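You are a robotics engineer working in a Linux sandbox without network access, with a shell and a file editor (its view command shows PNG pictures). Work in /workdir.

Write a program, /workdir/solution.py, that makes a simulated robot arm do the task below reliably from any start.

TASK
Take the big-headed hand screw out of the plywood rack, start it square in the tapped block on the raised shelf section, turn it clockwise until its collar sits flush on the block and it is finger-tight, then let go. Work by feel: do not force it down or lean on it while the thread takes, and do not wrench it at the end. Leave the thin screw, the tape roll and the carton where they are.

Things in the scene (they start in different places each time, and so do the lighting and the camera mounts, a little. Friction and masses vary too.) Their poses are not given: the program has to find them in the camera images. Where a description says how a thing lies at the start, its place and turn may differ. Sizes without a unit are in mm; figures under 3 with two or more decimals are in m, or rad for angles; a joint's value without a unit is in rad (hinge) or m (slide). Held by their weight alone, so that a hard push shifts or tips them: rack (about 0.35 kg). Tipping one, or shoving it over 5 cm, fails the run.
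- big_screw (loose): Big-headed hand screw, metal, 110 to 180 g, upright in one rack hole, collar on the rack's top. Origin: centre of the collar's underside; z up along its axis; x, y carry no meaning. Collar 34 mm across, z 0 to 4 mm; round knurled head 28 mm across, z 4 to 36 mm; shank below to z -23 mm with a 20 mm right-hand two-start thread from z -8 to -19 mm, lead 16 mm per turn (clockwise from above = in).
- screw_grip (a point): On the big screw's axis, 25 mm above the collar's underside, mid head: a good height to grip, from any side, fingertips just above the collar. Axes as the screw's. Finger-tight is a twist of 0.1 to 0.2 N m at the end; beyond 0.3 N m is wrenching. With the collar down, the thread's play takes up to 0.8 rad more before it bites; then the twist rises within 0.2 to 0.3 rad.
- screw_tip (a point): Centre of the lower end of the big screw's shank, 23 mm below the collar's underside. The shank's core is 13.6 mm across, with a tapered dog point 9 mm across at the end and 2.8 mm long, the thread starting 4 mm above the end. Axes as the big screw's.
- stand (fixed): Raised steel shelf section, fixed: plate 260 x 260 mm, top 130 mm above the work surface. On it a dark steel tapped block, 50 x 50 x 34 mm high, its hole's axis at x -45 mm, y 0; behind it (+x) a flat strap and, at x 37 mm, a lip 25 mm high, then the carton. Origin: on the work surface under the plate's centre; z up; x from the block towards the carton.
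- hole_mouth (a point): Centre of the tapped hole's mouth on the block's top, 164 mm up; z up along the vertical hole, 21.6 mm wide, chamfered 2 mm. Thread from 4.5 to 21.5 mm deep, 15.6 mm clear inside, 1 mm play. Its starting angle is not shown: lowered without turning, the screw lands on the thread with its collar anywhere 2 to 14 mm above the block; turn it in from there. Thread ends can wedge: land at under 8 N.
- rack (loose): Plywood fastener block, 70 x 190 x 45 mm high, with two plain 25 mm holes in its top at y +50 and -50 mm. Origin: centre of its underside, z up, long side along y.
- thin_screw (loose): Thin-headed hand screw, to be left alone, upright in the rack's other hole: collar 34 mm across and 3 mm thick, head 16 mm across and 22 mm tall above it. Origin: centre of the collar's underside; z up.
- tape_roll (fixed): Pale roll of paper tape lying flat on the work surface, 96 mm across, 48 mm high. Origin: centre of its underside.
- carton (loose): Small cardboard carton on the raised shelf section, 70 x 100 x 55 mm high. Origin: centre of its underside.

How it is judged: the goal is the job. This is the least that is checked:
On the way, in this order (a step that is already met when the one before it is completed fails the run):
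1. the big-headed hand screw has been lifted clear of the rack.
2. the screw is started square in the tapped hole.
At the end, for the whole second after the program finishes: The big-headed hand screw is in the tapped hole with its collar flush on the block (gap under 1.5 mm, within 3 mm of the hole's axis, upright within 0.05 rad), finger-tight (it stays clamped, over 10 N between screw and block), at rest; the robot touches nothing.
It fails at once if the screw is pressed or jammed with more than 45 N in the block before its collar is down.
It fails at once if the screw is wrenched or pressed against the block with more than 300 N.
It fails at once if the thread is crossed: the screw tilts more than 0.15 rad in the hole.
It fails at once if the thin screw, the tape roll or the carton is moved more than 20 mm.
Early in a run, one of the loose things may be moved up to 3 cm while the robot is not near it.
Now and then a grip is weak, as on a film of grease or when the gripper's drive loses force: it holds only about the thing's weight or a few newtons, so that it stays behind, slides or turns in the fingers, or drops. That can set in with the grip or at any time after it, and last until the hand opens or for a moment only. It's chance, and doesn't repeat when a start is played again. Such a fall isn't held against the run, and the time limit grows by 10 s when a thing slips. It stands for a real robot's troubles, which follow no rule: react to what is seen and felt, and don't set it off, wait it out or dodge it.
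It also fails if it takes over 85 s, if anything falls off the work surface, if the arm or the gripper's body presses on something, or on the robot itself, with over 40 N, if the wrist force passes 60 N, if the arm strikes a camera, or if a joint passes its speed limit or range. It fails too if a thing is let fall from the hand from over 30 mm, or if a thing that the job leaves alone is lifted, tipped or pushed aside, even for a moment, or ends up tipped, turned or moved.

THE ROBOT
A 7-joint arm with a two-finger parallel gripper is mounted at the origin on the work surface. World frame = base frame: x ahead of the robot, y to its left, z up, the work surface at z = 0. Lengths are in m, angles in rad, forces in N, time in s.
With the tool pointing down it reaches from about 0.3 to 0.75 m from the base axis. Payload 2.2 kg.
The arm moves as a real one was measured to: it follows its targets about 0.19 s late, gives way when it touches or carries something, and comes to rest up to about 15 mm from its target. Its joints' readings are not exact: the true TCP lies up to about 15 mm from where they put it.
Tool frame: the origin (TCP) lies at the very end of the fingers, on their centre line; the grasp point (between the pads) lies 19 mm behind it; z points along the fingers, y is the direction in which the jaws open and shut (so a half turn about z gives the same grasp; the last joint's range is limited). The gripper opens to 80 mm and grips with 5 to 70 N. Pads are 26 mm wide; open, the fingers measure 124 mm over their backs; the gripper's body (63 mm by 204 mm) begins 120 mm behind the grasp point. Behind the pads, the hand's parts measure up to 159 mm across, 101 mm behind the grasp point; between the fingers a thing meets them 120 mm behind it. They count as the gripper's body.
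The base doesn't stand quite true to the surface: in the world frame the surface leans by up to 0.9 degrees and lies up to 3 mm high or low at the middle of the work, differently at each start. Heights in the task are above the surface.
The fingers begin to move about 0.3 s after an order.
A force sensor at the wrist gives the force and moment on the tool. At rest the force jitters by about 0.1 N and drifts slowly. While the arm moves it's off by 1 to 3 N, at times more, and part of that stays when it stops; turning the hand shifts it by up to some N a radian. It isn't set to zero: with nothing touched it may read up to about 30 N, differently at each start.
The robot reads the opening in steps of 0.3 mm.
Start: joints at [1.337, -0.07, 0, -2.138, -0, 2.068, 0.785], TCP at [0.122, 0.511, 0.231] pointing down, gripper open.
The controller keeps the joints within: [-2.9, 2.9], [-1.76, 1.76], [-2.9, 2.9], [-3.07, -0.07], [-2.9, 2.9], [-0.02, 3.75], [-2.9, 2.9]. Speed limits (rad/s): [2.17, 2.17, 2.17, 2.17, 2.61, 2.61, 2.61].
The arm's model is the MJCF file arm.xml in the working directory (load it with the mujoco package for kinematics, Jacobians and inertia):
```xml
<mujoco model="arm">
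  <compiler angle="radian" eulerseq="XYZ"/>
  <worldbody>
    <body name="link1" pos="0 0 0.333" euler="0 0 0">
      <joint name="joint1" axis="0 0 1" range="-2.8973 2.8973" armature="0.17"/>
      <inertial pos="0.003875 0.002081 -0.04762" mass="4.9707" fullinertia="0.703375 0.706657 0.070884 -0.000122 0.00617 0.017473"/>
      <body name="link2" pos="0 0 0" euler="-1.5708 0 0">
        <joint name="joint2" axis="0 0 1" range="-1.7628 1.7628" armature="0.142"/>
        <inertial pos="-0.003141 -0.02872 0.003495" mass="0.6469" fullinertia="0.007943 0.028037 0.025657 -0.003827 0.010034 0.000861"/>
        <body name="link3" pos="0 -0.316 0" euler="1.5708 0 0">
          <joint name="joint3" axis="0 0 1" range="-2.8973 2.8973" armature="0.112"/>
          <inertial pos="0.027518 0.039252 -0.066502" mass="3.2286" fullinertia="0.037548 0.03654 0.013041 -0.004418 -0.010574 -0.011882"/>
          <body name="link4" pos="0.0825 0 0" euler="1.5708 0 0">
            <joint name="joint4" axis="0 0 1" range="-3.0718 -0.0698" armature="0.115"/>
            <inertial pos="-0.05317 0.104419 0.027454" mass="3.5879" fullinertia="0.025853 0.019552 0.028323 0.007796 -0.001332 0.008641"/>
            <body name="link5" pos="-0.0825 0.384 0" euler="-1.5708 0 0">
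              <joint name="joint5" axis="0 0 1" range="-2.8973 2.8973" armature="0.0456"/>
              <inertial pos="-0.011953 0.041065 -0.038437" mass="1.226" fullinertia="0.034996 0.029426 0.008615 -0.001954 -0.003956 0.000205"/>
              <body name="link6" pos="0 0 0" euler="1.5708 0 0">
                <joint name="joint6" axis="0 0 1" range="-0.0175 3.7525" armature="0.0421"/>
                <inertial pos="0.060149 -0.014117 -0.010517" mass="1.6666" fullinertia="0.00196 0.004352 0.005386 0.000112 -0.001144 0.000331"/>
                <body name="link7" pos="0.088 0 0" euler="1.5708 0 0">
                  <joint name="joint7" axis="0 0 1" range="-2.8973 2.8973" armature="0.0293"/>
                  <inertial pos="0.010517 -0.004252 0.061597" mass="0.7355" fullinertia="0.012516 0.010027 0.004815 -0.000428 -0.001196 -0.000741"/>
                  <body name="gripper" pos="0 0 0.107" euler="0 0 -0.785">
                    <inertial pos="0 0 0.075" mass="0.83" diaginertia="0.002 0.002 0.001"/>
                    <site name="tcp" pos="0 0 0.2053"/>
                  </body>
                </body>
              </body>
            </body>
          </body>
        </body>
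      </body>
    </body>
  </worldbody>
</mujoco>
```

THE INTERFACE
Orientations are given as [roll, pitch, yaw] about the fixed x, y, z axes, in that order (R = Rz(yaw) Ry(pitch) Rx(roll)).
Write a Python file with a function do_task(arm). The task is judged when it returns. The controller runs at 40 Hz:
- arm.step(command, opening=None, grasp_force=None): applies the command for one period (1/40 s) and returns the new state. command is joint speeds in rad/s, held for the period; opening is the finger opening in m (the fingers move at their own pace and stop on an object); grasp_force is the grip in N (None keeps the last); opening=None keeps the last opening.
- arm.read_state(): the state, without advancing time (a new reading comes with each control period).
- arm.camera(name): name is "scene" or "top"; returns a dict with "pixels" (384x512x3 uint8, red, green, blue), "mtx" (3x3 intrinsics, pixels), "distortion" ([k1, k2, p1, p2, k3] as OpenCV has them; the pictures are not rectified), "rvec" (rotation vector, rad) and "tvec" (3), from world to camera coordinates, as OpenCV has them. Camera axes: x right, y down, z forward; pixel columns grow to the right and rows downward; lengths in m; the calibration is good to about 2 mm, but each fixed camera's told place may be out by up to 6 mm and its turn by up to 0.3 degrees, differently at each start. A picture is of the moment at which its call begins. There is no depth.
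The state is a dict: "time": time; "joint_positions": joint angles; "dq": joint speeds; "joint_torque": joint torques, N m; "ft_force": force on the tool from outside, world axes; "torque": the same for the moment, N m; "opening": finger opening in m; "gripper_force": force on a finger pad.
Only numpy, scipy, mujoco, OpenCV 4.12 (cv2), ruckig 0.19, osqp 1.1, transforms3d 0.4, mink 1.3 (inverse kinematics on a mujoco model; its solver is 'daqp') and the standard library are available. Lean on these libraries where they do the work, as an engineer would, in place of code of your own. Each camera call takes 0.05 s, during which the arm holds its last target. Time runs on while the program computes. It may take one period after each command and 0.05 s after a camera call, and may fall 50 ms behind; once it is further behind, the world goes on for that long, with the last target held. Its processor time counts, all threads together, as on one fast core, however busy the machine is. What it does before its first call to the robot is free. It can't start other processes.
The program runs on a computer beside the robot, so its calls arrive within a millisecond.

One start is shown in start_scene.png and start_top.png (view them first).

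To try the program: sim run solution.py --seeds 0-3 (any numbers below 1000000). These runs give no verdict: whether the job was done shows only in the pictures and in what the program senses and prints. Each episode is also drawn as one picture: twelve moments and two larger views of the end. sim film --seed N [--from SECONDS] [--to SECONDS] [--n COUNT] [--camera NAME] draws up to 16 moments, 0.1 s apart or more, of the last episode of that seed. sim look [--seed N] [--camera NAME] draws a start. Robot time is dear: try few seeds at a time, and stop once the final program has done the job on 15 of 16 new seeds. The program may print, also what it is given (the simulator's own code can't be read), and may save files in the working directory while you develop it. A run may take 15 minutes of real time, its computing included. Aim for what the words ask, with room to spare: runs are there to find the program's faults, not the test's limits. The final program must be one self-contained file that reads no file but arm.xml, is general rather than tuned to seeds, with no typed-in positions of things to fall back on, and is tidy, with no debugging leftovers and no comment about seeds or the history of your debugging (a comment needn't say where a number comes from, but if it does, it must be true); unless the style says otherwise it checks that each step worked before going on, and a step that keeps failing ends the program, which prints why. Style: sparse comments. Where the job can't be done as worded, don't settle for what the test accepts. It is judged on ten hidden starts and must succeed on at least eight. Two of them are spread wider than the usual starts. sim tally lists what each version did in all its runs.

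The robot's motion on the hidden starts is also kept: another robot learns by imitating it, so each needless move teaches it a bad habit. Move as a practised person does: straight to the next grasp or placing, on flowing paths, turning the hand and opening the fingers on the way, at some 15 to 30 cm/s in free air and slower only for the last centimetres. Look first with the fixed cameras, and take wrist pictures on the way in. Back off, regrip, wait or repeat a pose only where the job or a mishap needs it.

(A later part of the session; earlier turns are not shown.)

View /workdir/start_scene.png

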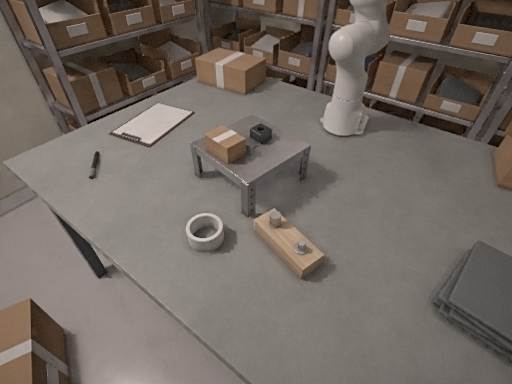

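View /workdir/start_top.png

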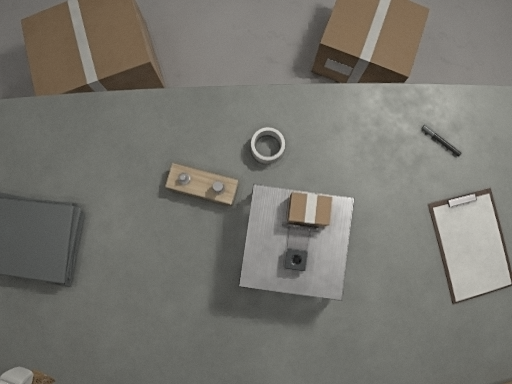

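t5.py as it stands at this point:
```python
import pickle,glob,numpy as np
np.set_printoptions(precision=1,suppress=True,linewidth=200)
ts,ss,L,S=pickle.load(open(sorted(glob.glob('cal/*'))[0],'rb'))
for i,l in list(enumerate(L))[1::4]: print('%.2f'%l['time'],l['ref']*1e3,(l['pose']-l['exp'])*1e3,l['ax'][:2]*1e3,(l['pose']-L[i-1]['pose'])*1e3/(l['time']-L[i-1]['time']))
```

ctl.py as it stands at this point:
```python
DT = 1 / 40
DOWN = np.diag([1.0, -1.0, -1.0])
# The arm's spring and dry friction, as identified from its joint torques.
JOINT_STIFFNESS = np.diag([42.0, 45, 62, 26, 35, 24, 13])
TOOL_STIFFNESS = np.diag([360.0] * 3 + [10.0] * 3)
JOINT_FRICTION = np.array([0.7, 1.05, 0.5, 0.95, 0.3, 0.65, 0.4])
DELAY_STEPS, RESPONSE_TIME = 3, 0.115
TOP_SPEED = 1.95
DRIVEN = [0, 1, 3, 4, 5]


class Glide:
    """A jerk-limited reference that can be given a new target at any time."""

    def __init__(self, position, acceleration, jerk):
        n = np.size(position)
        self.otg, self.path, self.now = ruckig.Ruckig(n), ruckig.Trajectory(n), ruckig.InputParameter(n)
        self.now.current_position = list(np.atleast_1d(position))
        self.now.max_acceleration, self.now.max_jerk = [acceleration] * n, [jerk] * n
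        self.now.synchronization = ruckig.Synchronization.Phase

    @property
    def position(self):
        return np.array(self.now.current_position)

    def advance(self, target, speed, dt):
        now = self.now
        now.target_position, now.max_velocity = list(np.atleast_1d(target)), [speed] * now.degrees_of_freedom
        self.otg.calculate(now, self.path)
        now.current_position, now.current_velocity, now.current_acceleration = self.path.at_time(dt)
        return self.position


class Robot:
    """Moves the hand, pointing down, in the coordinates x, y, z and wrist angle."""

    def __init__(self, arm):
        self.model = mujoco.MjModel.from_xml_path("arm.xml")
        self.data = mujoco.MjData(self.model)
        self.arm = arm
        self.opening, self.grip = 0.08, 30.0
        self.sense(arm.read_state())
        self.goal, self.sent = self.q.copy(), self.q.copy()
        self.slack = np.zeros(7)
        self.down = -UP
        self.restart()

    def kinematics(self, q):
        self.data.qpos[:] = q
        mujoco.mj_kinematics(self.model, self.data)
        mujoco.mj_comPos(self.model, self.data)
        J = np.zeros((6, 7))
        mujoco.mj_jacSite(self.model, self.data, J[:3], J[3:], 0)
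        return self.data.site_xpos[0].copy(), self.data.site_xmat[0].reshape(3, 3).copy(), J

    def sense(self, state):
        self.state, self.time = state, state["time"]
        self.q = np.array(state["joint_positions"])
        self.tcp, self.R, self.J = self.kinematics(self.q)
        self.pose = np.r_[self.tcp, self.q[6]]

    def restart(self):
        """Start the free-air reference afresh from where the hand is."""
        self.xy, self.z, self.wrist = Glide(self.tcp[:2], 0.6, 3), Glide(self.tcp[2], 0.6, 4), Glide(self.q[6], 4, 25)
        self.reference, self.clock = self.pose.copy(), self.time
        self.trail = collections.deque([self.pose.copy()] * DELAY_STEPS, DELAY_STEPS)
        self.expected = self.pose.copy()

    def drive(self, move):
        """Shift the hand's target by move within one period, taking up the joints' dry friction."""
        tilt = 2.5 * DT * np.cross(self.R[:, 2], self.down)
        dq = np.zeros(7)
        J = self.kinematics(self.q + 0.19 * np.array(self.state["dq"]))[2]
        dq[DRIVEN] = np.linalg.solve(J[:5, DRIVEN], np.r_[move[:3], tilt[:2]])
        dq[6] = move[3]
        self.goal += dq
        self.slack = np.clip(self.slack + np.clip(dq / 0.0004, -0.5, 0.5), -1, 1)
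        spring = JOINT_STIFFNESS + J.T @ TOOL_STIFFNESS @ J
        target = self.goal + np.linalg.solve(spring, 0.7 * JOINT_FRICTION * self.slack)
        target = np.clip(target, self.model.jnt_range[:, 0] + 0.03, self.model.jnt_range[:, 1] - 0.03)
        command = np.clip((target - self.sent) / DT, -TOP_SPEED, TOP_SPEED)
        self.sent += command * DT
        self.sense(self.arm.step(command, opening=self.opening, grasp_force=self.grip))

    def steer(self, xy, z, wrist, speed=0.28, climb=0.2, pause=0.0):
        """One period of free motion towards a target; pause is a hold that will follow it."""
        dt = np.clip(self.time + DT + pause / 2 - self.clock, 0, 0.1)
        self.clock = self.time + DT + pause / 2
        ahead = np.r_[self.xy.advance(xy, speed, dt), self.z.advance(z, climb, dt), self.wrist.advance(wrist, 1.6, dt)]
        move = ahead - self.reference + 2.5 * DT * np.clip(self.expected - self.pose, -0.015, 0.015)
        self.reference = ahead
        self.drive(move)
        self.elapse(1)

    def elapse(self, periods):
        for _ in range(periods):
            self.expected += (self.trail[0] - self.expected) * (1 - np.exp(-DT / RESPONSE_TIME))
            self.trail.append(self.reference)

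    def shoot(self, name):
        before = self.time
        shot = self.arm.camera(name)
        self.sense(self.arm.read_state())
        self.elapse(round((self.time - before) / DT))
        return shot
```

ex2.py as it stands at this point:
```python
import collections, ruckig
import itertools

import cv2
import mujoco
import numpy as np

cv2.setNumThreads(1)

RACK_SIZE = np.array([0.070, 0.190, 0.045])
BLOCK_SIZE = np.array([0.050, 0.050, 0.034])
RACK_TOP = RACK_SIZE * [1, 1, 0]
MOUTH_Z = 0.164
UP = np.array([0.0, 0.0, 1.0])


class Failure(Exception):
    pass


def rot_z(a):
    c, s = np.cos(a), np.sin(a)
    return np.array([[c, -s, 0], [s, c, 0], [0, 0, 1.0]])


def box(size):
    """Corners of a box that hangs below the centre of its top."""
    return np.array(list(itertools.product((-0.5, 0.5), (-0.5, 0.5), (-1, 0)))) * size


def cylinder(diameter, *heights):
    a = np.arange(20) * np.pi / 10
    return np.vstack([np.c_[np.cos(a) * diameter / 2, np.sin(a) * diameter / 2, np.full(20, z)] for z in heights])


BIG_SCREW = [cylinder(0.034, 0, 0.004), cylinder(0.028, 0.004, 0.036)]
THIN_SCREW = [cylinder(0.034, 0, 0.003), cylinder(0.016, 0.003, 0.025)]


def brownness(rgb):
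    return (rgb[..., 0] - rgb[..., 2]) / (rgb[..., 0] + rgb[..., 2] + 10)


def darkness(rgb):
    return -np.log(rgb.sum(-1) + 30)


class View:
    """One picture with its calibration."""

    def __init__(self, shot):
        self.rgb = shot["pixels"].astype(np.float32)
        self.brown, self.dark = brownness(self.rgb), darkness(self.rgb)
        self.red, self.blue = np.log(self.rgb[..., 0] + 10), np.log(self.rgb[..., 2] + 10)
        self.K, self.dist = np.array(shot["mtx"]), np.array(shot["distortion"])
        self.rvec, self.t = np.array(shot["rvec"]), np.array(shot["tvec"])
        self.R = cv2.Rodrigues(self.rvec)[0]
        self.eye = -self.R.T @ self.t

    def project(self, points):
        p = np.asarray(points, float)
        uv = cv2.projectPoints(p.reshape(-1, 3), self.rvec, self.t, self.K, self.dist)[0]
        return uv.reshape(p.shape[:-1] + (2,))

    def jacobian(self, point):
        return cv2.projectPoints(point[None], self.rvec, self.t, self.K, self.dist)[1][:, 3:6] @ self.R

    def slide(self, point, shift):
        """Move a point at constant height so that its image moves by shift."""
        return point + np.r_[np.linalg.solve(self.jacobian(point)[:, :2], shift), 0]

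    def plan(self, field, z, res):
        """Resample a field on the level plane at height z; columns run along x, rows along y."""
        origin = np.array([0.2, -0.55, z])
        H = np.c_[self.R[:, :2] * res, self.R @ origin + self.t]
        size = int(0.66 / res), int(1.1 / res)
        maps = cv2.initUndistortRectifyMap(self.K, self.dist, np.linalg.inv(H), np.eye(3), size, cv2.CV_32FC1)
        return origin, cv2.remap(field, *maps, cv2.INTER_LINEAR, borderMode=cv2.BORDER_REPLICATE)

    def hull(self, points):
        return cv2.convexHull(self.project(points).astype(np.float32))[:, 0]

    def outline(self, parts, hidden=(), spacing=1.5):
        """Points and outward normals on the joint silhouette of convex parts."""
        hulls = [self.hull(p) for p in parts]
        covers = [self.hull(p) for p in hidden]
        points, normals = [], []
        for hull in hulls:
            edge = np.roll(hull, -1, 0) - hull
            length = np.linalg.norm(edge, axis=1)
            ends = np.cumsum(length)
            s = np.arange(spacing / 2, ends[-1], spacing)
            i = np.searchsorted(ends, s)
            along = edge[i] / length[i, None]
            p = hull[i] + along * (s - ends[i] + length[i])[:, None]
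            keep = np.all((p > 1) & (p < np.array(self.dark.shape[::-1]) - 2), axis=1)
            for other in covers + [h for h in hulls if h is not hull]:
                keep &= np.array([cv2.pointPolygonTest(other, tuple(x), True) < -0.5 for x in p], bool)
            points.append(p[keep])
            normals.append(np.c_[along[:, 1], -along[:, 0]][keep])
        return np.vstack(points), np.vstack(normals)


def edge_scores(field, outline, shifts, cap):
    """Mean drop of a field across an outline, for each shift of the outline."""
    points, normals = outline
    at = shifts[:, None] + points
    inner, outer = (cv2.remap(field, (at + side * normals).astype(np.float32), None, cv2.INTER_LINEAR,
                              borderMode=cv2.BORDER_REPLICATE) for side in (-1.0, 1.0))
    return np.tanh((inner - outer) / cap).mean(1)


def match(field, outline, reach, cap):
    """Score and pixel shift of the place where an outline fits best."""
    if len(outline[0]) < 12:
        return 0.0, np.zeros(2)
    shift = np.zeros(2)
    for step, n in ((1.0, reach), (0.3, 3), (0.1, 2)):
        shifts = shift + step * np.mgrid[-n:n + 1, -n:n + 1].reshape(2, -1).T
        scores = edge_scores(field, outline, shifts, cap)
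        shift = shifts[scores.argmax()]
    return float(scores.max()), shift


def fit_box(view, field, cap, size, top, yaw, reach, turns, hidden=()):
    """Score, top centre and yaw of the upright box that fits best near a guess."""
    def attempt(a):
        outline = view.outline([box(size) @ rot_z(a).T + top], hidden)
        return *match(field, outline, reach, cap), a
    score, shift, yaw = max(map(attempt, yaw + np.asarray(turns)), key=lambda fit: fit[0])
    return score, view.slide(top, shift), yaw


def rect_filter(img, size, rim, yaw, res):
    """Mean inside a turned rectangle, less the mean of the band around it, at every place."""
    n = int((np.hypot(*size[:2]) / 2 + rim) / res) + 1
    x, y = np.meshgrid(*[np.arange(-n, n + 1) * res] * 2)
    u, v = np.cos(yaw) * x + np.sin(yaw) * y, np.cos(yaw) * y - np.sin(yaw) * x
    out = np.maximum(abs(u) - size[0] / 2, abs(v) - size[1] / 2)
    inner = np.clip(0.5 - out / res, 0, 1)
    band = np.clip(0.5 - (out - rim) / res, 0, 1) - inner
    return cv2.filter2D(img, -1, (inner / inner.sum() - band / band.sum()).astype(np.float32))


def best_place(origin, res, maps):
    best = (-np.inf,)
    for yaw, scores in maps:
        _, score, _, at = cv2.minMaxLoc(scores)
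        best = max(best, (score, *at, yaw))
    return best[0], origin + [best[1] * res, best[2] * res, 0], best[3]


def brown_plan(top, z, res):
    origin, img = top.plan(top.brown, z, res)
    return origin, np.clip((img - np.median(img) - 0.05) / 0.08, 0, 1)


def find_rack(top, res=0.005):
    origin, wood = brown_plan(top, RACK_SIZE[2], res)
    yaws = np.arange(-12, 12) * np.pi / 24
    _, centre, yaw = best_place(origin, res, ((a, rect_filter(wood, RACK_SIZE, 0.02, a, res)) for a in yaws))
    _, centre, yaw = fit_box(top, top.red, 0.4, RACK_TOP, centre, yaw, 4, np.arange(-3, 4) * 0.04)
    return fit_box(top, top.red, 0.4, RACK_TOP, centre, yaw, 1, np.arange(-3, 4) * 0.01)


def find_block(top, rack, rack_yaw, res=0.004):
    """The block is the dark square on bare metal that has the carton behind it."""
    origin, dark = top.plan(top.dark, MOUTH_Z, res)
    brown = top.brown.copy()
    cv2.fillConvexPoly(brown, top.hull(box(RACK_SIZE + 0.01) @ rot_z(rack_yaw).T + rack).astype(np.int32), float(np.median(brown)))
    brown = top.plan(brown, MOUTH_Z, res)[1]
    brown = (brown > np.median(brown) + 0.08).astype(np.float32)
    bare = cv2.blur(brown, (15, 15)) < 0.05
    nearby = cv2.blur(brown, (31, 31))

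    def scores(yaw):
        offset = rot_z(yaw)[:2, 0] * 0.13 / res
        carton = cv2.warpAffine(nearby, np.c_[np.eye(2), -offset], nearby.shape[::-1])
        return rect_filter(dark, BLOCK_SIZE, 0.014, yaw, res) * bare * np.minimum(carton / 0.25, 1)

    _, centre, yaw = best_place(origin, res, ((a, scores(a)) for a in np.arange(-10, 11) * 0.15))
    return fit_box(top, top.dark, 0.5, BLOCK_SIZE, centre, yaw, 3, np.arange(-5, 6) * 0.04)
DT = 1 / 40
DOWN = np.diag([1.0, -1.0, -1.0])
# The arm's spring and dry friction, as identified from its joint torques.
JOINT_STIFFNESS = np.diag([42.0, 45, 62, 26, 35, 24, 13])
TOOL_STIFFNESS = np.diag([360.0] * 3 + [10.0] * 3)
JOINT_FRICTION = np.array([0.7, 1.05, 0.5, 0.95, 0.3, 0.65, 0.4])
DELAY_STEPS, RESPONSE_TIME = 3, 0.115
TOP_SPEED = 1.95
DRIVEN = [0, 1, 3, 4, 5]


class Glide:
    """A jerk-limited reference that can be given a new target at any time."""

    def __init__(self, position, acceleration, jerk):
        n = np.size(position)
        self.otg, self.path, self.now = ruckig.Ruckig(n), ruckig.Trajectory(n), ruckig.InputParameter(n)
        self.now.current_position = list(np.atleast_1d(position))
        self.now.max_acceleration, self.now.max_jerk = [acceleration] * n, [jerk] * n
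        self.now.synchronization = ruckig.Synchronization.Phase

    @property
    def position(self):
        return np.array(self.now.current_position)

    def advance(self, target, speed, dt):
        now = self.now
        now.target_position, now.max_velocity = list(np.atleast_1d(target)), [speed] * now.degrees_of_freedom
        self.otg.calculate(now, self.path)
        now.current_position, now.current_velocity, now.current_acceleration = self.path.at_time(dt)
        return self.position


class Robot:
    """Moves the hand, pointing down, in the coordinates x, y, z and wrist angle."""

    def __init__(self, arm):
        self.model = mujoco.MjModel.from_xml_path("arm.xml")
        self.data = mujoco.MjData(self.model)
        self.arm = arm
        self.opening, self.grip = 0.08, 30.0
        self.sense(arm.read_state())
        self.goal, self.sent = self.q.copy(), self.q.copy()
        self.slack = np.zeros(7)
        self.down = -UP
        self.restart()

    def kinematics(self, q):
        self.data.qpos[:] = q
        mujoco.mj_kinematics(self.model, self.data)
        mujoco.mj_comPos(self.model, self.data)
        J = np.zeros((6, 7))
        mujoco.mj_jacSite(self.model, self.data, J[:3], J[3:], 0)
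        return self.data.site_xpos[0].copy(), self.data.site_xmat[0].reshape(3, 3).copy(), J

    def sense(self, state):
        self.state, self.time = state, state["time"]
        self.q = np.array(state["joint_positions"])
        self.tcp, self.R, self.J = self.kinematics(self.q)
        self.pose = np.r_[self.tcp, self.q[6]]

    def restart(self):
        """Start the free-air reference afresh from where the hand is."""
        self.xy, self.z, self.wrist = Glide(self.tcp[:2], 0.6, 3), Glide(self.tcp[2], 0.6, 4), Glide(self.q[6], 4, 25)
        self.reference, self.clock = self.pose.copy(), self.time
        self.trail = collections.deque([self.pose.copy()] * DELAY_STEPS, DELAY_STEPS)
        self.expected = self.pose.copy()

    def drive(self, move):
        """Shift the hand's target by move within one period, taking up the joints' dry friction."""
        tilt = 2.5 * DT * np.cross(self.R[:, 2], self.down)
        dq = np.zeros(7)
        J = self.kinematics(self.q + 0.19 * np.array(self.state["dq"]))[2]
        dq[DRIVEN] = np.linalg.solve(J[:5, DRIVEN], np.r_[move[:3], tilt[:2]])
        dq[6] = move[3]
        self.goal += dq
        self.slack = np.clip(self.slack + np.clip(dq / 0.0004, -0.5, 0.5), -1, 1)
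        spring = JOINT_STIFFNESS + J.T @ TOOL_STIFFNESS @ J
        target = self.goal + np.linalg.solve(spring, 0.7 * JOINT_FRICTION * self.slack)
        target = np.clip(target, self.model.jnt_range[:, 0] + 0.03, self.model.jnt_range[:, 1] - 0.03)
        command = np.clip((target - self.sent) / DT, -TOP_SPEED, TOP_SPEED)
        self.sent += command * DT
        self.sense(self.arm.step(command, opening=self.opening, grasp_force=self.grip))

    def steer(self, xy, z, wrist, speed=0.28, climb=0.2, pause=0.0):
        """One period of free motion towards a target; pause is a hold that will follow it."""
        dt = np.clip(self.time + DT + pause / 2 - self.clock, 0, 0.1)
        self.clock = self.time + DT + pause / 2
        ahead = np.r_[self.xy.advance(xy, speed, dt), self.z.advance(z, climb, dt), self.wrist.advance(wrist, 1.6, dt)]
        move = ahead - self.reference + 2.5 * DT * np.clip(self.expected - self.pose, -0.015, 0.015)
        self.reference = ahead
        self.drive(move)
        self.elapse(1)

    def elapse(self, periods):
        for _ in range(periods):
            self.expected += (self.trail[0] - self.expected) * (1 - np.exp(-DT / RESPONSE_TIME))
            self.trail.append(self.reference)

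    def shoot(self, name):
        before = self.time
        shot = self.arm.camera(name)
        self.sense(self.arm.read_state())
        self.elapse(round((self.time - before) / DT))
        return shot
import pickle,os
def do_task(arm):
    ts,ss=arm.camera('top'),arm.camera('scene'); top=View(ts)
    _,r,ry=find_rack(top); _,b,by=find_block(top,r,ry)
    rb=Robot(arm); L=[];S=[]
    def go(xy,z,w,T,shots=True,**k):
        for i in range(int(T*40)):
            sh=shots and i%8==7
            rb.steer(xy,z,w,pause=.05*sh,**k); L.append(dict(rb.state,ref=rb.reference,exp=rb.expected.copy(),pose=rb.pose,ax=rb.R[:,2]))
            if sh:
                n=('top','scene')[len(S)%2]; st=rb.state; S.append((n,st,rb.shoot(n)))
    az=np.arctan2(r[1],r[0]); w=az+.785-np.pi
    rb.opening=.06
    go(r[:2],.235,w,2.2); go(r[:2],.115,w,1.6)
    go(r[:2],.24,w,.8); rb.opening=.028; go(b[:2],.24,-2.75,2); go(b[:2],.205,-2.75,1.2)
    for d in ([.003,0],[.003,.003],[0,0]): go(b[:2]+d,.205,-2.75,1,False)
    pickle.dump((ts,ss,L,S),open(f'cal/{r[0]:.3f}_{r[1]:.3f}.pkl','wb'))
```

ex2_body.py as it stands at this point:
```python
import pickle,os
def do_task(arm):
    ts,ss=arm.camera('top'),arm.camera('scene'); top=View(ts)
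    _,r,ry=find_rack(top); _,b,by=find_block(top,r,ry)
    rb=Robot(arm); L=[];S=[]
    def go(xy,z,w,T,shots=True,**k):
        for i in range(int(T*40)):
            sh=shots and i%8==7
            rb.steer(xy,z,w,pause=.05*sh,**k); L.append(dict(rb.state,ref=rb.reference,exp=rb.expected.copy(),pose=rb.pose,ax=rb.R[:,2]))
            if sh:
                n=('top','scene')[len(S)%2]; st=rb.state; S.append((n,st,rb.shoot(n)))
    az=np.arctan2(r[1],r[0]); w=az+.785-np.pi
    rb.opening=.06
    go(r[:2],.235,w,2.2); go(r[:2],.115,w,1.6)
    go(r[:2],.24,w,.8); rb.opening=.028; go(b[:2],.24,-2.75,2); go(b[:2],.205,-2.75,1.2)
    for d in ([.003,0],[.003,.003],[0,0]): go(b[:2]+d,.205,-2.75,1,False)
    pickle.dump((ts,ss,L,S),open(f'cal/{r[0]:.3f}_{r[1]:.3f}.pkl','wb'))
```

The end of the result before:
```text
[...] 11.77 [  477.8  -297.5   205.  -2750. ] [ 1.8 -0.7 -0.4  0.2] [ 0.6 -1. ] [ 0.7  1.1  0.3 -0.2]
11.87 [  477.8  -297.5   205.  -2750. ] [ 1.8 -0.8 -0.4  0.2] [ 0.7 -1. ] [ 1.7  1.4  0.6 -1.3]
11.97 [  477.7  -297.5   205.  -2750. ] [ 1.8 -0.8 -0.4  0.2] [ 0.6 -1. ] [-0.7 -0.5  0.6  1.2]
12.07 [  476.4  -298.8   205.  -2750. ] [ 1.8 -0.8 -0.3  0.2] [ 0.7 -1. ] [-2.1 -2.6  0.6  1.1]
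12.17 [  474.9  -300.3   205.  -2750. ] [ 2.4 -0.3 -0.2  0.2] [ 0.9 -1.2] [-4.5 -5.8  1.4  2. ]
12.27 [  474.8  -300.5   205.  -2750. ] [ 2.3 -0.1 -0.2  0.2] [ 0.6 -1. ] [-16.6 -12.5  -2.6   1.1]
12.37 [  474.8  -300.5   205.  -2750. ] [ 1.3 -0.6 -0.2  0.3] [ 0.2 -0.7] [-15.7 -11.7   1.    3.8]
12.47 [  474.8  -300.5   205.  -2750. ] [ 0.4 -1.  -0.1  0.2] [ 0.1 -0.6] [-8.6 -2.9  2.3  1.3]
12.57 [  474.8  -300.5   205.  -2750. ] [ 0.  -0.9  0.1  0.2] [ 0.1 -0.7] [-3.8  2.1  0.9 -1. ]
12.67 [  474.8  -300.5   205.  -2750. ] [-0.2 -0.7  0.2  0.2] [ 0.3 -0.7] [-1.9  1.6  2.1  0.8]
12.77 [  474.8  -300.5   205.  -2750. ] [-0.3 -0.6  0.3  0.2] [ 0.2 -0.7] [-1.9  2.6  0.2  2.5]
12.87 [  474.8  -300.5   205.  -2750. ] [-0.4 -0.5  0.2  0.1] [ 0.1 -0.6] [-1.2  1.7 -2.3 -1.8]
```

```bash
cd /workdir; cat > plant.py <<'E'
import numpy as np, mujoco, collections
H=.005
class Plant:
    def __init__(s,p,q0):
        s.m=mujoco.MjModel.from_xml_path('arm.xml'); s.m.opt.timestep=H; s.m.opt.gravity[:]=0; s.m.opt.integrator=mujoco.mjtIntegrator.mjINT_IMPLICITFAST
        s.m.dof_frictionloss[:]=abs(p[18:25]); s.m.dof_damping[:]=abs(p[9:16]); s.m.dof_solimp[:,:2]=.99; s.m.dof_solref[:,0]=.01
        s.d=mujoco.MjData(s.m); s.d.qpos[:]=q0; s.p=p; s.J=np.zeros((6,7)); mujoco.mj_forward(s.m,s.d); s.ext=None
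    def run(s,targets):
        p,d,J=s.p,s.d,s.J
        mujoco.mj_jacSite(s.m,d,J[:3],J[3:],0)
        A,B=J[:3].T@J[:3],J[3:].T@J[3:]; K=np.diag(p[:7])+p[7]*A+p[8]*B; Dm=p[16]*A+p[17]*B
        for qt in targets:
            d.qfrc_applied[:]=K@(qt-d.qpos)-Dm@d.qvel+d.qfrc_bias*0
            d.qfrc_applied[1]+=p[25]; d.qfrc_applied[3]+=p[26]
            mujoco.mj_step(s.m,d)
E
cat > fit.py <<'E'
import pickle
from plant import *
from scipy.optimize import least_squares
from multiprocessing import Pool
np.set_printoptions(precision=3,suppress=True,linewidth=200)
q,dq,tau,qt,t,F,T,g,Js,Ms=pickle.load(open('id.pkl','rb'))
N=np.searchsorted(t,40)
tt=np.ravel(np.c_[t-.025,t]); qq=np.repeat(qt,2,0); qq[2::2]=qt[:-1]
def roll(p):
    pl=Plant(p,q[0]); fine=np.arange(t[0],t[N]+.05,H); Q=np.array([np.interp(fine-p[27],tt+np.arange(len(tt))*1e-7,qq[:,j]) for j in range(7)]).T
    out=[q[0]]
    for i in range(0,len(fine)-5,5): pl.run(Q[i:i+5]); out.append(pl.d.qpos.copy())
    return np.array(out)[np.round((t[:N]-t[0])/.025).astype(int)]
p0=np.r_[42,45,62,26,35,24,13,360,10,4,6,5,5,3,2,1,37,1.5,.7,1.05,.5,.95,.3,.65,.4,1.,-.35,.075]
def res(x):
    e=(roll(x*p0)-q[:N])*1e3; e[(t[:N]>36.4)&(t[:N]<37.5),6]=0
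    return np.r_[e.ravel()/10,(x-1)*3]
if __name__=='__main__':
  with Pool(4) as P:
    def jac(x):
        r=P.map(res,[x]+[x+.02*e for e in np.eye(len(x))]); return (np.array(r[1:])-r[0]).T/.02
    r=least_squares(res,np.ones(len(p0)),jac,max_nfev=12)
  p=r.x*p0; print(p[:9],p[9:18],p[18:25],p[25:]); print((roll(p0)-q[:N]).std(0)*1e3,(roll(p)-q[:N]).std(0)*1e3); np.save('plant.npy',p)
E
time OMP_NUM_THREADS=1 python fit.py
```

```text
[ 63.491  47.255  26.589  22.143  85.93   37.357   7.168 231.914   5.104] [ 7.437  9.822  6.544  5.422  3.053  3.741  0.871 23.475  0.818] [1.182 0.946 0.339 0.765 0.125 0.904 0.193] [ 0.803 -0.506  0.061]
[ 3.255  4.219  4.739  4.221  2.169  3.784 20.281] [ 2.245  1.125  1.822  1.774  1.266  1.322 13.755]

real	0m10.931s
user	0m33.133s
sys	0m0.240s
```

```bash
cd /workdir; cat > fit.py <<'E'
import pickle,glob
from plant import *
from scipy.optimize import least_squares
from multiprocessing import Pool
np.set_printoptions(precision=3,suppress=True,linewidth=200)
q,dq,tau,qt,t,F,T,g,Js,Ms=pickle.load(open('id.pkl','rb'))
N=np.searchsorted(t,36)
tt=np.ravel(np.c_[t-.025,t]); qq=np.repeat(qt,2,0); qq[2::2]=qt[:-1]
def roll(p):
    pl=Plant(p,q[0]); fine=np.arange(t[0],t[N]+.05,H); Q=np.array([np.interp(fine-p[27],tt+np.arange(len(tt))*1e-7,qq[:,j]) for j in range(7)]).T
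    out=[np.r_[q[0],np.zeros(7)]]
    for i in range(0,len(fine)-5,5): pl.run(Q[i:i+5]); out.append(np.r_[pl.d.qpos,pl.d.qfrc_applied-abs(p[9:16])*pl.d.qvel-[0,p[25],0,p[26],0,0,0]])
    return np.array(out)[np.round((t[:N]-t[0])/.025).astype(int)]
p0=np.r_[42,45,62,26,35,24,13,360,10,4,6,5,5,3,2,1,37,1.5,.7,1.05,.5,.95,.3,.65,.4,1.,-.35,.075]
def res(x):
    o=roll(x*p0); e=(o[:,:7]-q[:N])*1e3; et=o[:,7:]-(tau-g)[:N]
    return np.r_[e.ravel()/10,(et-et.mean(0)).ravel(),(x-1)*3]
if __name__=='__main__':
  with Pool(4) as P:
    def jac(x):
        r=P.map(res,[x]+[x+.02*e for e in np.eye(len(x))]); return (np.array(r[1:])-r[0]).T/.02
    r=least_squares(res,np.ones(len(p0)),jac,max_nfev=20)
  p=r.x*p0; print(p[:9],p[9:18],p[18:25],p[25:]); print((roll(p)-np.c_[q,tau-g][:N]).std(0)*1e3); np.save('plant.npy',p)
E
time OMP_NUM_THREADS=1 python fit.py
```

```text
[ 36.054  50.633  22.659  28.052  95.964  32.959  10.247 255.992   7.787] [ 4.212 10.729  2.592  6.369  3.081  3.173  1.281 25.061  1.167] [0.851 1.042 0.311 0.886 0.092 0.833 0.282] [ 0.845 -0.504  0.063]
[  2.358   1.118   1.819   1.859   1.521   1.574   1.17  346.215 172.182 386.854 193.834 121.371 145.43   99.571]

real	0m13.677s
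user	0m40.603s
sys	0m0.292s
```

```bash
cd /workdir; cat > ctl.py <<'E'
DT = 1 / 40
# The arm's servo and dry friction, fitted to its logged motion.
JOINT_STIFFNESS = np.diag([38.0, 50, 45, 28, 45, 30, 11])
TOOL_STIFFNESS = np.diag([290.0] * 3 + [8.0] * 3)
JOINT_DAMPING = np.diag([4.6, 10.3, 4.0, 6.2, 3.0, 2.9, 1.4])
TOOL_DAMPING = np.diag([28.0] * 3 + [1.2] * 3)
JOINT_FRICTION = np.array([0.8, 1.05, 0.4, 0.9, 0.2, 0.7, 0.35])
DELAY = 0.075
TOP_SPEED = 1.95
DRIVEN = [0, 1, 3, 4, 5]


class Glide:
    """A jerk-limited reference that can be given a new target at any time."""

    def __init__(self, position, acceleration, jerk):
        n = np.size(position)
        self.otg, self.path, self.now = ruckig.Ruckig(n), ruckig.Trajectory(n), ruckig.InputParameter(n)
        self.now.current_position = list(np.atleast_1d(position))
        self.now.max_acceleration, self.now.max_jerk = [acceleration] * n, [jerk] * n
        self.now.synchronization = ruckig.Synchronization.Phase

    def advance(self, target, speed, dt):
        now = self.now
        now.target_position, now.max_velocity = list(np.atleast_1d(target)), [speed] * now.degrees_of_freedom
        self.otg.calculate(now, self.path)
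        motion = self.path.at_time(dt)
        now.current_position, now.current_velocity, now.current_acceleration = motion
        return np.array(motion)


class Robot:
    """Moves the hand, pointing down, in the coordinates x, y, z and wrist angle."""

    def __init__(self, arm):
        self.model = mujoco.MjModel.from_xml_path("arm.xml")
        self.data = mujoco.MjData(self.model)
        self.arm = arm
        self.opening, self.grip = 0.08, 30.0
        self.sense(arm.read_state())
        self.goal, self.sent = self.q.copy(), self.q.copy()
        self.slack = np.zeros(7)
        self.down = -UP
        self.restart()

    def kinematics(self, q):
        self.data.qpos[:] = q
        mujoco.mj_fwdPosition(self.model, self.data)
        J = np.zeros((6, 7))
        mujoco.mj_jacSite(self.model, self.data, J[:3], J[3:], 0)
        return self.data.site_xpos[0].copy(), self.data.site_xmat[0].reshape(3, 3).copy(), J

    def sense(self, state):
        self.state, self.time = state, state["time"]
        self.q = np.array(state["joint_positions"])
        self.tcp, self.R, self.J = self.kinematics(self.q)
        self.pose = np.r_[self.tcp, self.q[6]]

    def restart(self):
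        """Start the free-air reference afresh from where the hand is."""
        self.xy, self.z, self.wrist = Glide(self.tcp[:2], 0.5, 2), Glide(self.tcp[2], 0.5, 2.5), Glide(self.q[6], 4, 20)
        self.trail = collections.deque([np.r_[self.time, self.pose]], 8)
        self.reference = self.pose.copy()

    def drive(self, move, error=np.zeros(4), velocity=np.zeros(4), acceleration=np.zeros(4)):
        """One period: shift the hand's target by move, with feedback on error and feed-forward of the motion."""
        J = self.kinematics(self.q + DELAY * np.array(self.state["dq"]))[2]
        inverse = np.linalg.inv(J[:5, DRIVEN])

        def joints(motion, tilt=(0, 0)):
            q = np.zeros(7)
            q[DRIVEN], q[6] = inverse @ np.r_[motion[:3], tilt], motion[3]
            return q

        error = joints(error, np.cross(self.R[:, 2], self.down)[:2])
        shift = joints(move) + KI * DT * error
        self.goal += shift
        self.slack = np.clip(self.slack + np.clip(shift / SL, -0.5, 0.5), -1, 1)
        torque = np.zeros(7)
        mujoco.mj_mulM(self.model, self.data, torque, joints(acceleration))
        torque += (JOINT_DAMPING + J.T @ TOOL_DAMPING @ J) @ joints(velocity) + FC * JOINT_FRICTION * self.slack
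        target = self.goal + KP * error + np.linalg.solve(JOINT_STIFFNESS + J.T @ TOOL_STIFFNESS @ J, torque)
        target = np.clip(target, self.model.jnt_range[:, 0] + 0.03, self.model.jnt_range[:, 1] - 0.03)
        command = np.clip((target - self.sent) / DT, -TOP_SPEED, TOP_SPEED)
        self.sent += command * DT
        self.sense(self.arm.step(command, opening=self.opening, grasp_force=self.grip))

    def steer(self, xy, z, wrist, speed=0.27, climb=0.2, pause=0.0):
        """One period of free motion towards a target; pause is a hold that will follow it."""
        trail = np.array(self.trail)
        until = self.time + DT + pause / 2
        dt = np.clip(until - trail[-1, 0], 0.001, 0.1)
        ahead, velocity, acceleration = np.hstack([
            self.xy.advance(xy, speed, dt), self.z.advance(z, climb, dt), self.wrist.advance(wrist, 1.4, dt)])
        self.expected = expected = np.array([np.interp(self.time - DELAY, trail[:, 0], column) for column in trail.T[1:]])
        move, self.reference = ahead - self.reference, ahead
        self.trail.append(np.r_[until, ahead])
        self.drive(move, np.clip(expected - self.pose, -0.015, 0.015), velocity, acceleration)

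    def shoot(self, name):
        shot = self.arm.camera(name)
        self.sense(self.arm.read_state())
        return shot
KI,KP,FC,SL=3.0,0.7,0.75,0.0002
E
sed -i 's/exp=rb.expected.copy(),pose=rb.pose/exp=rb.expected.copy(),pose=pp,sent=rb.sent.copy()/; s/sh=shots and i%8==7/sh=shots and i%8==7; pp=rb.pose/' ex2_body.py
rm cal/*; (echo "import collections, ruckig"; cat vis.py ctl.py ex2_body.py) > ex2.py; sim run ex2.py --seeds 0-1; sed -i "s/,(l\['pose'\]-L.*$/,l['dq']*1e2)/" t5.py; python t5.py
```

```text
seed 0: ran (14.2 s, 0.05 s of it while the program computed)
  peaks (forces smoothed over 0.04 s; joint_speed as a share of its limit): {'wrist_N': 1.34, 'joint_speed': 0.62}
seed 1: ran (14.26 s, 0.11 s of it while the program computed)
  peaks (forces smoothed over 0.04 s; joint_speed as a share of its limit): {'wrist_N': 1.48, 'joint_speed': 0.61}
seed 0 drawn, picture: /workdir/pics/film_29_0.png
seed 1 drawn, picture: /workdir/pics/film_29_1.png
2 run
0.21 [122.5 510.5 231.4 784.6] [0. 0. 0. 0.] [-0.   0.4] [-0.1 -0.1 -0.2  0.1 -0.1  0.   0.1]
0.31 [123.6 509.4 232.5 773.7] [ 0.1  0.  -0.   0.4] [-0.   0.6] [-1.5 -0.4 -0.2 -0.1 -0.1 -0.1 -4.5]
0.46 [131.4 501.8 234.9 698.3] [ 1.7  1.4 -0.9 -1.4] [0.6 2.9] [-15.3 -10.   -0.7  -9.3  -0.1  -0.  -57.5]
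0.56 [142.6 490.9 235.  598.7] [ 3.5  1.5 -1.6 -3.9] [0.4 2.4] [-23.7 -19.4  -1.  -21.7   0.1   0.  -94.4]
0.71 [168.9 465.4 235.  400. ] [ 3.  -0.1 -1.4 -9.3] [-1.  -1.1] [ -42.8  -38.2   -1.1  -40.7    0.    -0.1 -124. ]
0.81 [192.2 442.7 235.  260. ] [ 1.6 -1.6 -0.9  9.9] [-1.4 -0.9] [ -54.5  -42.1   -0.4  -42.9    0.1    2.9 -136.2]
0.96 [231.8 404.2 235.   50. ] [-0.6 -1.8  0.4 -5. ] [-0.6  2.1] [ -75.5  -38.8   -1.5  -39.2    0.     1.  -146.2]
1.06 [258.8 378.  235.  -90. ] [-1.7 -2.4  0.6 -1.3] [-0.5  2.9] [ -76.7  -27.3    0.1  -26.9    0.     0.1 -142.8]
1.21 [ 299.3  338.6  235.  -300. ] [-2.  -1.3  0.7 -7.4] [0.1 3.7] [ -87.   -10.3   -1.   -10.1   -0.1   -0.1 -135.5]
1.31 [ 326.3  312.4  235.  -440. ] [-1.  -1.1  0.6  5.6] [0.1 3.5] [ -83.1    0.2   -0.2   -0.6    0.1   -0.1 -140. ]
1.46 [ 366.8  273.   235.  -650. ] [-1.7 -1.7  0.1 -6.5] [-0.4  2.6] [ -87.1    8.6   -0.2    6.3   -0.1   -0.2 -140. ]
1.56 [ 393.7  246.8  235.  -790. ] [-2.9 -3.1 -0.8  2.8] [-1.9  1.3] [ -79.4   21.3    0.    19.5    0.2   -0.3 -141.5]
1.71 [  431.8   209.8   235.  -1000. ] [-3.1 -1.9 -1.4 -6.9] [-2.8  0.5] [ -73.2   37.6   -0.4   37.5    0.1    0.1 -138.6]
1.81 [  452.8   189.5   235.  -1140. ] [-2.3 -0.5 -1.8  3.6] [-2.5  0.5] [ -56.1   38.3    0.1   39.3    0.    -0.  -143.2]
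1.96 [  475.    168.1   235.  -1350. ] [-0.4  3.  -1.7 -6.8] [-0.4  1. ] [ -37.1   29.1   -0.1   32.2   -0.1   -2.6 -136. ]
2.06 [  483.5   159.7   235.  -1490. ] [ 0.1  3.6 -1.5  7.2] [-0.9  0.7] [ -24.8   18.3    0.1   20.9    0.1   -3.3 -139.8]
2.21 [  488.1   155.1   235.  -1700. ] [ 0.2  2.4 -1.2 -6.5] [-1.1  0.5] [ -10.2    3.2   -0.1    4.7    0.1   -1.4 -139. ]
2.31 [  488.4   154.8   235.  -1833.5] [-0.   0.9 -0.7  5.7] [-1.1  0.5] [  -3.     0.2    0.1    0.8    0.    -0.6 -139.8]
2.46 [  488.4   154.8   235.  -1981.9] [ 0.2 -0.2 -0.6 -5.9] [-1.   0.5] [  -0.8    0.     0.     0.2   -0.1   -0.1 -105.7]
2.56 [  488.4   154.8   235.  -2031.9] [ 0.3 -0.4 -0.6 -5.4] [-1.   0.5] [  0.   -0.1  -0.1  -0.1   0.    0.1 -53.3]
2.71 [  488.4   154.8   235.  -2049.7] [ 0.2 -0.3 -0.6  2.9] [-1.1  0.6] [ 0.9  0.   0.1 -0.   0.1  0.  -6.5]
2.81 [  488.4   154.8   235.  -2049.7] [ 0.1  0.1 -0.6  5.4] [-1.   0.6] [ 0.4  0.2 -0.   0.1  0.1 -0.1 -1.4]
2.96 [  488.4   154.8   234.8 -2049.7] [ 0.   0.2 -0.6  2.8] [-1.   0.6] [-0.  -0.  -0.1 -0.1  0.  -0.1 -1.4]
3.06 [  488.4   154.8   232.8 -2049.7] [ 0.   0.3 -0.4  1.9] [-1.2  0.5] [-0.1  0.1 -0.  -1.  -0.   0.3  0.1]
3.21 [  488.4   154.8   221.5 -2049.7] [-1.9 -0.4  0.3  1.9] [-7.2 -1.4] [  0.    7.5   0.  -13.3   0.   17.3  -0.2]
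3.31 [  488.4   154.8   207.8 -2049.7] [-2.6 -0.6 -0.5  1.7] [-8.7 -2. ] [ -0.1  13.9   0.1 -20.4   0.   36.9  -0.5]
3.46 [  488.4   154.8   180.  -2049.7] [-1.1 -0.2 -1.7  1.2] [-3.9 -0.7] [  0.1  22.9  -0.  -28.4  -0.   53.5  -0.1]
3.56 [  488.4   154.8   160.2 -2049.7] [-1.1 -0.2 -2.   1.1] [-4.5 -1. ] [  0.   25.1  -0.2 -23.5   0.1  48.7   0.1]
3.71 [  488.4   154.8   134.7 -2049.7] [-0.6 -0.1 -0.   1.1] [-1.5 -0.4] [ -0.1  24.7  -0.  -17.2  -0.1  44.5   0. ]
3.81 [  488.4   154.8   123.5 -2049.7] [-0.2  0.   1.4  1. ] [-0.3 -0.2] [  0.1  19.4   0.  -10.6  -0.   31.3  -0. ]
3.96 [  488.4   154.8   115.8 -2049.7] [0.4 0.1 1.7 1.1] [ 0.7 -0.1] [-0.7 10.  -0.1 -4.2  0.1 13.9  0. ]
4.06 [  488.4   154.8   115.  -2049.7] [ 0.6 -0.4  1.2  0.9] [ 0.1 -0.3] [-0.5  3.6 -0.1 -1.  -0.1  3.8 -0.5]
4.21 [  488.4   154.8   115.  -2049.7] [ 0.3 -0.6  0.2 -0.1] [-1.1 -0.7] [ 0.   0.3  0.  -0.5  0.1  0.4 -0.8]
4.31 [  488.4   154.8   115.  -2049.7] [ 0.1 -0.7 -0.  -0.7] [-1.  -0.7] [ 0.4 -0.1  0.1  0.1 -0.1  0.7  0. ]
4.46 [  488.4   154.8   115.  -2049.7] [ 0.6 -0.2  0.1 -0.6] [ 1.1 -0. ] [0.3 0.  0.1 0.1 0.1 1.4 0.1]
4.56 [  488.4   154.8   115.  -2049.7] [ 0.8 -0.   0.2 -0.7] [1.5 0.2] [ 0.1  0.1  0.1  0.1 -0.  -0.1 -0.1]
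4.71 [  488.4   154.8   115.  -2049.7] [ 0.9  0.1  0.3 -0.7] [1.4 0.1] [-0.   0.1  0.1 -0.1  0.1  0.   0.1]
4.81 [  488.4   154.8   115.  -2049.7] [ 0.8  0.   0.2 -0.6] [1.4 0. ] [-0.  -0.1 -0.   0.2  0.1  0.1 -0. ]
4.96 [  488.4   154.8   115.2 -2049.7] [ 0.8 -0.   0.2 -0.6] [1.5 0.1] [-0.2 -0.  -0.  -0.1 -0.2 -0.1 -0.1]
5.06 [  488.4   154.8   117.2 -2049.7] [ 0.8 -0.   0.1 -0.6] [1.8 0.2] [-0.1 -1.6 -0.1  0.1 -0.1 -0.2 -0.1]
5.21 [  488.4   154.8   128.5 -2049.7] [ 1.6  0.3 -0.6 -0.7] [4.8 1.2] [  0.3 -13.8  -0.2   6.6   0.2 -19.6   0.1]
5.31 [  488.4   154.8   142.2 -2049.7] [ 1.6  0.4 -0.2 -0.6] [4.9 1.4] [  0.1 -21.9   0.   11.7  -0.  -35.4   0. ]
5.46 [  488.4   154.8   170.  -2049.7] [ 0.7  0.3  1.  -0.7] [2.4 0.9] [  0.3 -31.3  -0.1  20.9  -0.  -52.8  -0.3]
5.56 [  488.4   154.8   189.9 -2049.7] [ 0.1  0.4  2.1 -0.6] [3.6 1.6] [  0.2 -28.3  -0.1  22.4   0.  -50.2  -0. ]
5.71 [  488.4   154.8   216.6 -2049.7] [-0.8  0.2  1.4 -0.7] [1.6 1.2] [  0.  -18.5   0.1  26.   -0.1 -46.8   0.1]
5.81 [  488.4   154.8   229.1 -2049.7] [-1.1  0.   0.  -0.7] [0.6 1. ] [ -0.1 -10.2  -0.1  21.7   0.1 -33.8   0. ]
5.96 [  488.4   154.6   238.6 -2051.1] [-0.6  0.3 -1.7 -0.6] [-1.4  0.5] [  0.2  -2.4   0.2  12.7   0.1 -15.9  -0. ]
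6.06 [  488.4   153.    239.9 -2067.6] [ 0.   0.5 -2.2  0.7] [-1.5  0.5] [-2.4 -1.4 -0.   3.8  0.3 -4.8 -3.4]
6.21 [  487.7   143.5   240.  -2157.6] [ 1.4  0.1 -0.9  0.4] [1.  1.2] [-14.7  -6.9  -0.1  -3.1   0.1  -0.3 -66. ]
6.31 [  487.1   131.    240.  -2264.8] [ 3.2 -0.9  1.1  0.3] [3.5 2. ] [ -21.9  -12.3    0.1  -12.4   -0.1    0.2 -106.1]
6.46 [  486.1   102.9   240.  -2458.7] [ 1.1 -1.3  0.3 -8.9] [-1.3  0.9] [ -36.6  -17.9   -0.1  -22.7   -0.1   -0.  -125.4]
6.56 [  485.5    78.7   240.  -2581. ] [-1.4 -1.4 -1.1  4. ] [-4.8  0.4] [ -43.6  -17.2    0.2  -19.    -0.1   -0.1 -129. ]
6.71 [  484.7    38.7   240.  -2706.7] [-2.4 -0.1 -0.6 -3.5] [-4.4  1. ] [-56.3 -13.5  -0.1 -12.    0.   -0.1 -87.7]
6.81 [  484.     11.7   240.  -2741.7] [-2.4  0.1  0.3 -3.3] [-2.9  1.4] [-54.8  -7.9   0.1  -6.7   0.   -0.1 -38. ]
6.96 [  483.1   -28.8   240.  -2750. ] [-2.   0.2  0.6  5. ] [-2.8  1.6] [-59.    0.3  -0.2  -1.    0.1   0.2  -1.9]
7.06 [  482.5   -55.8   240.  -2750. ] [-2.4 -0.2  0.3  4.6] [-3.1  1.9] [-55.3   0.3   0.1  -0.1   0.1   0.3  -2. ]
7.21 [  481.6   -96.3   240.  -2750. ] [-4.5  0.5 -0.5  2.7] [-4.6  2.3] [-57.2  10.5  -0.1   9.2   0.1   0.2  -1. ]
7.31 [  480.9  -123.3   240.  -2750. ] [-4.9  0.7 -1.1  0.8] [-4.9  2.5] [-53.2  16.7   0.2  17.6   0.   -0.1  -0.1]
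7.46 [  480.   -163.8   240.  -2750. ] [-2.9  0.7 -0.7  0.8] [-1.8  1.8] [-54.7  25.   -0.1  28.   -0.    0.1  -0.1]
7.56 [  479.4  -190.8   240.  -2750. ] [-1.2 -0.1 -0.3  0. ] [0.8 0.8] [-49.7  27.2  -0.   29.9   0.   -0.   -0. ]
7.71 [  478.5  -230.4   240.  -2750. ] [ 0.3 -0.2 -0.6  0. ] [ 2.3 -0.3] [-48.   31.3  -0.2  35.1   0.   -4.2   0.4]
7.81 [  477.8  -253.8   240.  -2750. ] [ 0.1  0.2 -1.  -0.2] [1. 0.] [-39.5  29.9  -0.   34.8  -0.1  -6.4  -0.1]
7.96 [  476.9  -280.1   240.  -2750. ] [ 0.6  1.5 -0.6 -0.3] [ 1.3 -0.5] [-28.   23.7  -0.2  30.2   0.   -4.9  -0.1]
8.06 [  476.3  -291.4   240.  -2750. ] [ 1.2  1.9  0.1 -0.3] [ 1.9 -1.2] [-20.1  17.4  -0.   22.    0.   -3.8  -0.2]
8.21 [  475.4  -299.3   240.  -2750. ] [ 1.1  1.   0.5 -0.3] [ 2.3 -1.7] [-10.    6.8  -0.    8.2   0.   -1.2  -0. ]
8.31 [  474.8  -300.4   240.  -2750. ] [ 0.7  0.4  0.3 -0.3] [ 2.1 -1.6] [-4.2  1.6  0.1  1.2 -0.  -0.5 -0. ]
8.46 [  474.8  -300.5   239.8 -2750. ] [-0.  -0.1 -0.1 -0.3] [ 0.5 -0.6] [-0.7  0.4  0.1  0.1  0.  -0.7 -0. ]
8.56 [  474.8  -300.5   237.8 -2750. ] [-0.3 -0.2 -0.3 -0.3] [-0.4 -0.1] [-0.2  2.1  0.  -0.2  0.   0.  -0. ]
8.71 [  474.8  -300.5   227.7 -2750. ] [-1.   0.2 -0.3 -0.3] [-5.5  3.1] [ -0.1   7.1   0.1 -10.6   0.1  15.3   0.1]
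8.81 [  474.8  -300.5   218.7 -2750. ] [-1.1  0.2 -0.8 -0.3] [-5.8  3.2] [  0.    7.8  -0.  -14.3   0.1  25.3  -0.1]
8.96 [  474.8  -300.5   207.9 -2750. ] [ 0.1 -0.3 -0.4 -0.3] [-1.8  0.5] [  0.8   5.1   0.1 -11.8   0.   19.6  -0.2]
9.06 [  474.8  -300.5   205.3 -2750. ] [ 0.5  0.   0.6 -0.3] [-1.   0.1] [ 0.4  1.4 -0.  -5.  -0.2  6.2  0.1]
9.21 [  474.8  -300.5   205.  -2750. ] [ 0.1  0.3  1.4 -0.3] [-1.3  0.2] [-0.1  0.  -0.2 -1.   0.   0.5  0.2]
9.31 [  474.8  -300.5   205.  -2750. ] [-0.1  0.4  1.  -0.3] [-1.3  0.3] [-0.1  0.5  0.1 -1.2  0.1  1.8  0.1]
9.46 [  474.8  -300.5   205.  -2750. ] [-0.3  0.1 -0.1 -0.2] [-1.5  0.4] [-0.8  0.8  0.1 -0.3 -0.1  0.8 -0. ]
9.56 [  474.8  -300.5   205.  -2750. ] [-0.4 -0.3 -0.3 -0.2] [-1.3  0.3] [-0.2  0.   0.2  0.   0.1  0.7  0.2]
9.71 [  474.8  -300.5   205.  -2750. ] [-0.  -0.6 -0.2 -0.2] [ 0.1 -0.7] [-0.   0.  -0.  -0.  -0.2  1.3  0. ]
9.81 [  474.8  -300.5   205.  -2750. ] [ 0.2 -0.7 -0.2 -0.2] [ 0.6 -0.9] [-0.1  0.1 -0.1  0.  -0.  -0.1  0. ]
9.96 [  474.9  -300.5   205.  -2750. ] [ 0.3 -0.4 -0.2 -0.2] [ 0.6 -0.9] [ 0.8  0.  -0.1  0.1 -0.1  0.   0.1]
10.06 [  476.2  -300.5   205.  -2750. ] [ 0.5  0.1 -0.2 -0.2] [ 0.6 -1. ] [ 1.7  0.   0.1  0.1 -0.1 -0.1  0. ]
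10.16 [  477.6  -300.5   205.  -2750. ] [ 0.   0.7 -0.  -0.2] [ 1.1 -1.3] [ 1.2  1.4  0.   2.5 -0.1 -0.   0.1]
10.26 [  477.8  -300.5   205.  -2750. ] [-0.4  0.6  0.4 -0.2] [ 2.2 -1.9] [ 0.1  0.2  0.   1.3 -0.2  0.1  0.1]
10.36 [  477.8  -300.5   205.  -2750. ] [-0.3  0.3  0.7 -0.1] [ 2.6 -2.3] [-0.   1.1  0.3  1.3  0.  -0.1  0.2]
10.46 [  477.8  -300.5   205.  -2750. ] [0.1 0.2 0.6 0.2] [ 2.3 -2.2] [ 0.1  1.9 -0.1  1.   0.1  0.1  0.7]
10.56 [  477.8  -300.5   205.  -2750. ] [ 0.2 -0.1  0.1  0.5] [ 1.7 -1.7] [-0.7  1.6 -0.   0.9 -0.2 -0.1 -0.1]
10.66 [  477.8  -300.5   205.  -2750. ] [ 0.1 -0.5 -0.4  0.4] [ 1.2 -1.4] [-0.5  0.9 -0.   0.8  0.  -0.3  0.1]
10.76 [  477.8  -300.5   205.  -2750. ] [-0.  -0.7 -0.5  0.5] [ 0.8 -1.1] [-0.  -0.2  0.   0.6 -0.  -0.9  0.1]
10.86 [  477.8  -300.5   205.  -2750. ] [ 0.1 -0.7 -0.2  0.5] [ 0.8 -1.1] [ 0.  -0.1 -0.1  0.8  0.1 -0.4  0.1]
10.96 [  477.8  -300.4   205.  -2750. ] [ 0.3 -0.8  0.1  0.5] [ 1.3 -1.5] [ 0.7  0.  -0.   0.5  0.2  0.  -0.1]
11.06 [  477.8  -299.5   205.  -2750. ] [ 0.7 -0.5  0.3  0.5] [ 1.6 -1.7] [ 2.  -0.1 -0.2 -0.1 -0.2  0.   0.1]
11.16 [  477.8  -298.    205.  -2750. ] [ 1.4 -0.2  0.2  0.5] [ 1.5 -1.5] [ 2.9  0.  -0.2  0.2 -0.1  0.2  0.1]
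11.26 [  477.8  -297.5   205.  -2750. ] [ 2.1 -0.7  0.2  0.5] [ 1.3 -1.5] [-0.2 -0.1 -0.2 -0.4  0.1 -0.  -0. ]
11.36 [  477.8  -297.5   205.  -2750. ] [ 1.9 -1.   0.   0.5] [ 0.9 -1.2] [ 0.  -0.  -0.1 -0.8  0.  -0.1  0.1]
11.46 [  477.8  -297.5   205.  -2750. ] [ 1.7 -0.9 -0.2  0.5] [ 0.5 -1. ] [-0.1 -0.1 -0.  -0.2 -0.  -0.3  0. ]
11.56 [  477.8  -297.5   205.  -2750. ] [ 1.6 -0.8 -0.3  0.5] [ 0.  -0.6] [-0.5 -0.   0.  -0.1 -0.1 -0.5 -0. ]
11.66 [  477.8  -297.5   205.  -2750. ] [ 1.3 -1.1 -0.2  0.5] [-0.1 -0.6] [-0.8 -0.5  0.1 -0.7  0.1  0.1 -0. ]
11.76 [  477.8  -297.5   205.  -2750. ] [ 0.8 -1.3 -0.2  0.5] [-0.1 -0.6] [-0.1 -1.1  0.2 -1.3  0.   0.1  0. ]
11.86 [  477.8  -297.5   205.  -2750. ] [ 0.4 -1.1 -0.2  0.5] [-0.4 -0.4] [-0.1 -1.2  0.  -1.7  0.   0.1 -0.1]
11.96 [  477.7  -297.5   205.  -2750. ] [-0.  -0.6 -0.3  0.5] [-0.9 -0. ] [ 0.7 -1.   0.1 -1.4 -0.2 -0.1 -0.1]
12.06 [  476.8  -298.5   205.  -2750. ] [-0.2 -0.1 -0.4  0.5] [-1.2  0.2] [-0.3 -1.  -0.  -1.5  0.2  0.2  0.2]
12.16 [  475.3  -300.    205.  -2750. ] [-0.2  0.5 -0.4  0.5] [-1.4  0.3] [-4.  -1.8 -0.1 -2.1 -0.3 -0.  -0.1]
12.26 [  474.8  -300.5   205.  -2750. ] [-0.3  0.5 -0.3  0.5] [-1.5  0.4] [-1.9 -0.7  0.1 -0.6 -0.1  0.1 -0.1]
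12.36 [  474.8  -300.5   205.  -2750. ] [-0.3  0.4 -0.2  0.5] [-1.3  0.2] [-0.5  0.1 -0.  -0.1  0.2 -0.2 -0. ]
12.46 [  474.8  -300.5   205.  -2750. ] [-0.5 -0.  -0.1  0.5] [-1.3  0.3] [-0.7 -0.1  0.  -0.   0.  -0.2  0.1]
12.56 [  474.8  -300.5   205.  -2750. ] [-0.7 -0.3 -0.1  0.5] [-1.3  0.3] [ 0.1  0.2 -0.1 -0.1  0.1 -0.2  0. ]
12.66 [  474.8  -300.5   205.  -2750. ] [-0.7 -0.3 -0.2  0.5] [-1.3  0.3] [-0.  -0.   0.1 -0.   0.2 -0.  -0.3]
12.76 [  474.8  -300.5   205.  -2750. ] [-0.6 -0.2 -0.2  0.5] [-1.4  0.3] [ 0.8 -0.   0.  -0.1  0.1 -0.1  0. ]
12.86 [  474.8  -300.5   205.  -2750. ] [-0.4  0.2 -0.2  0.5] [-1.4  0.3] [ 0.7  0.   0.1 -0.2 -0.2 -0.1  0.2]
```

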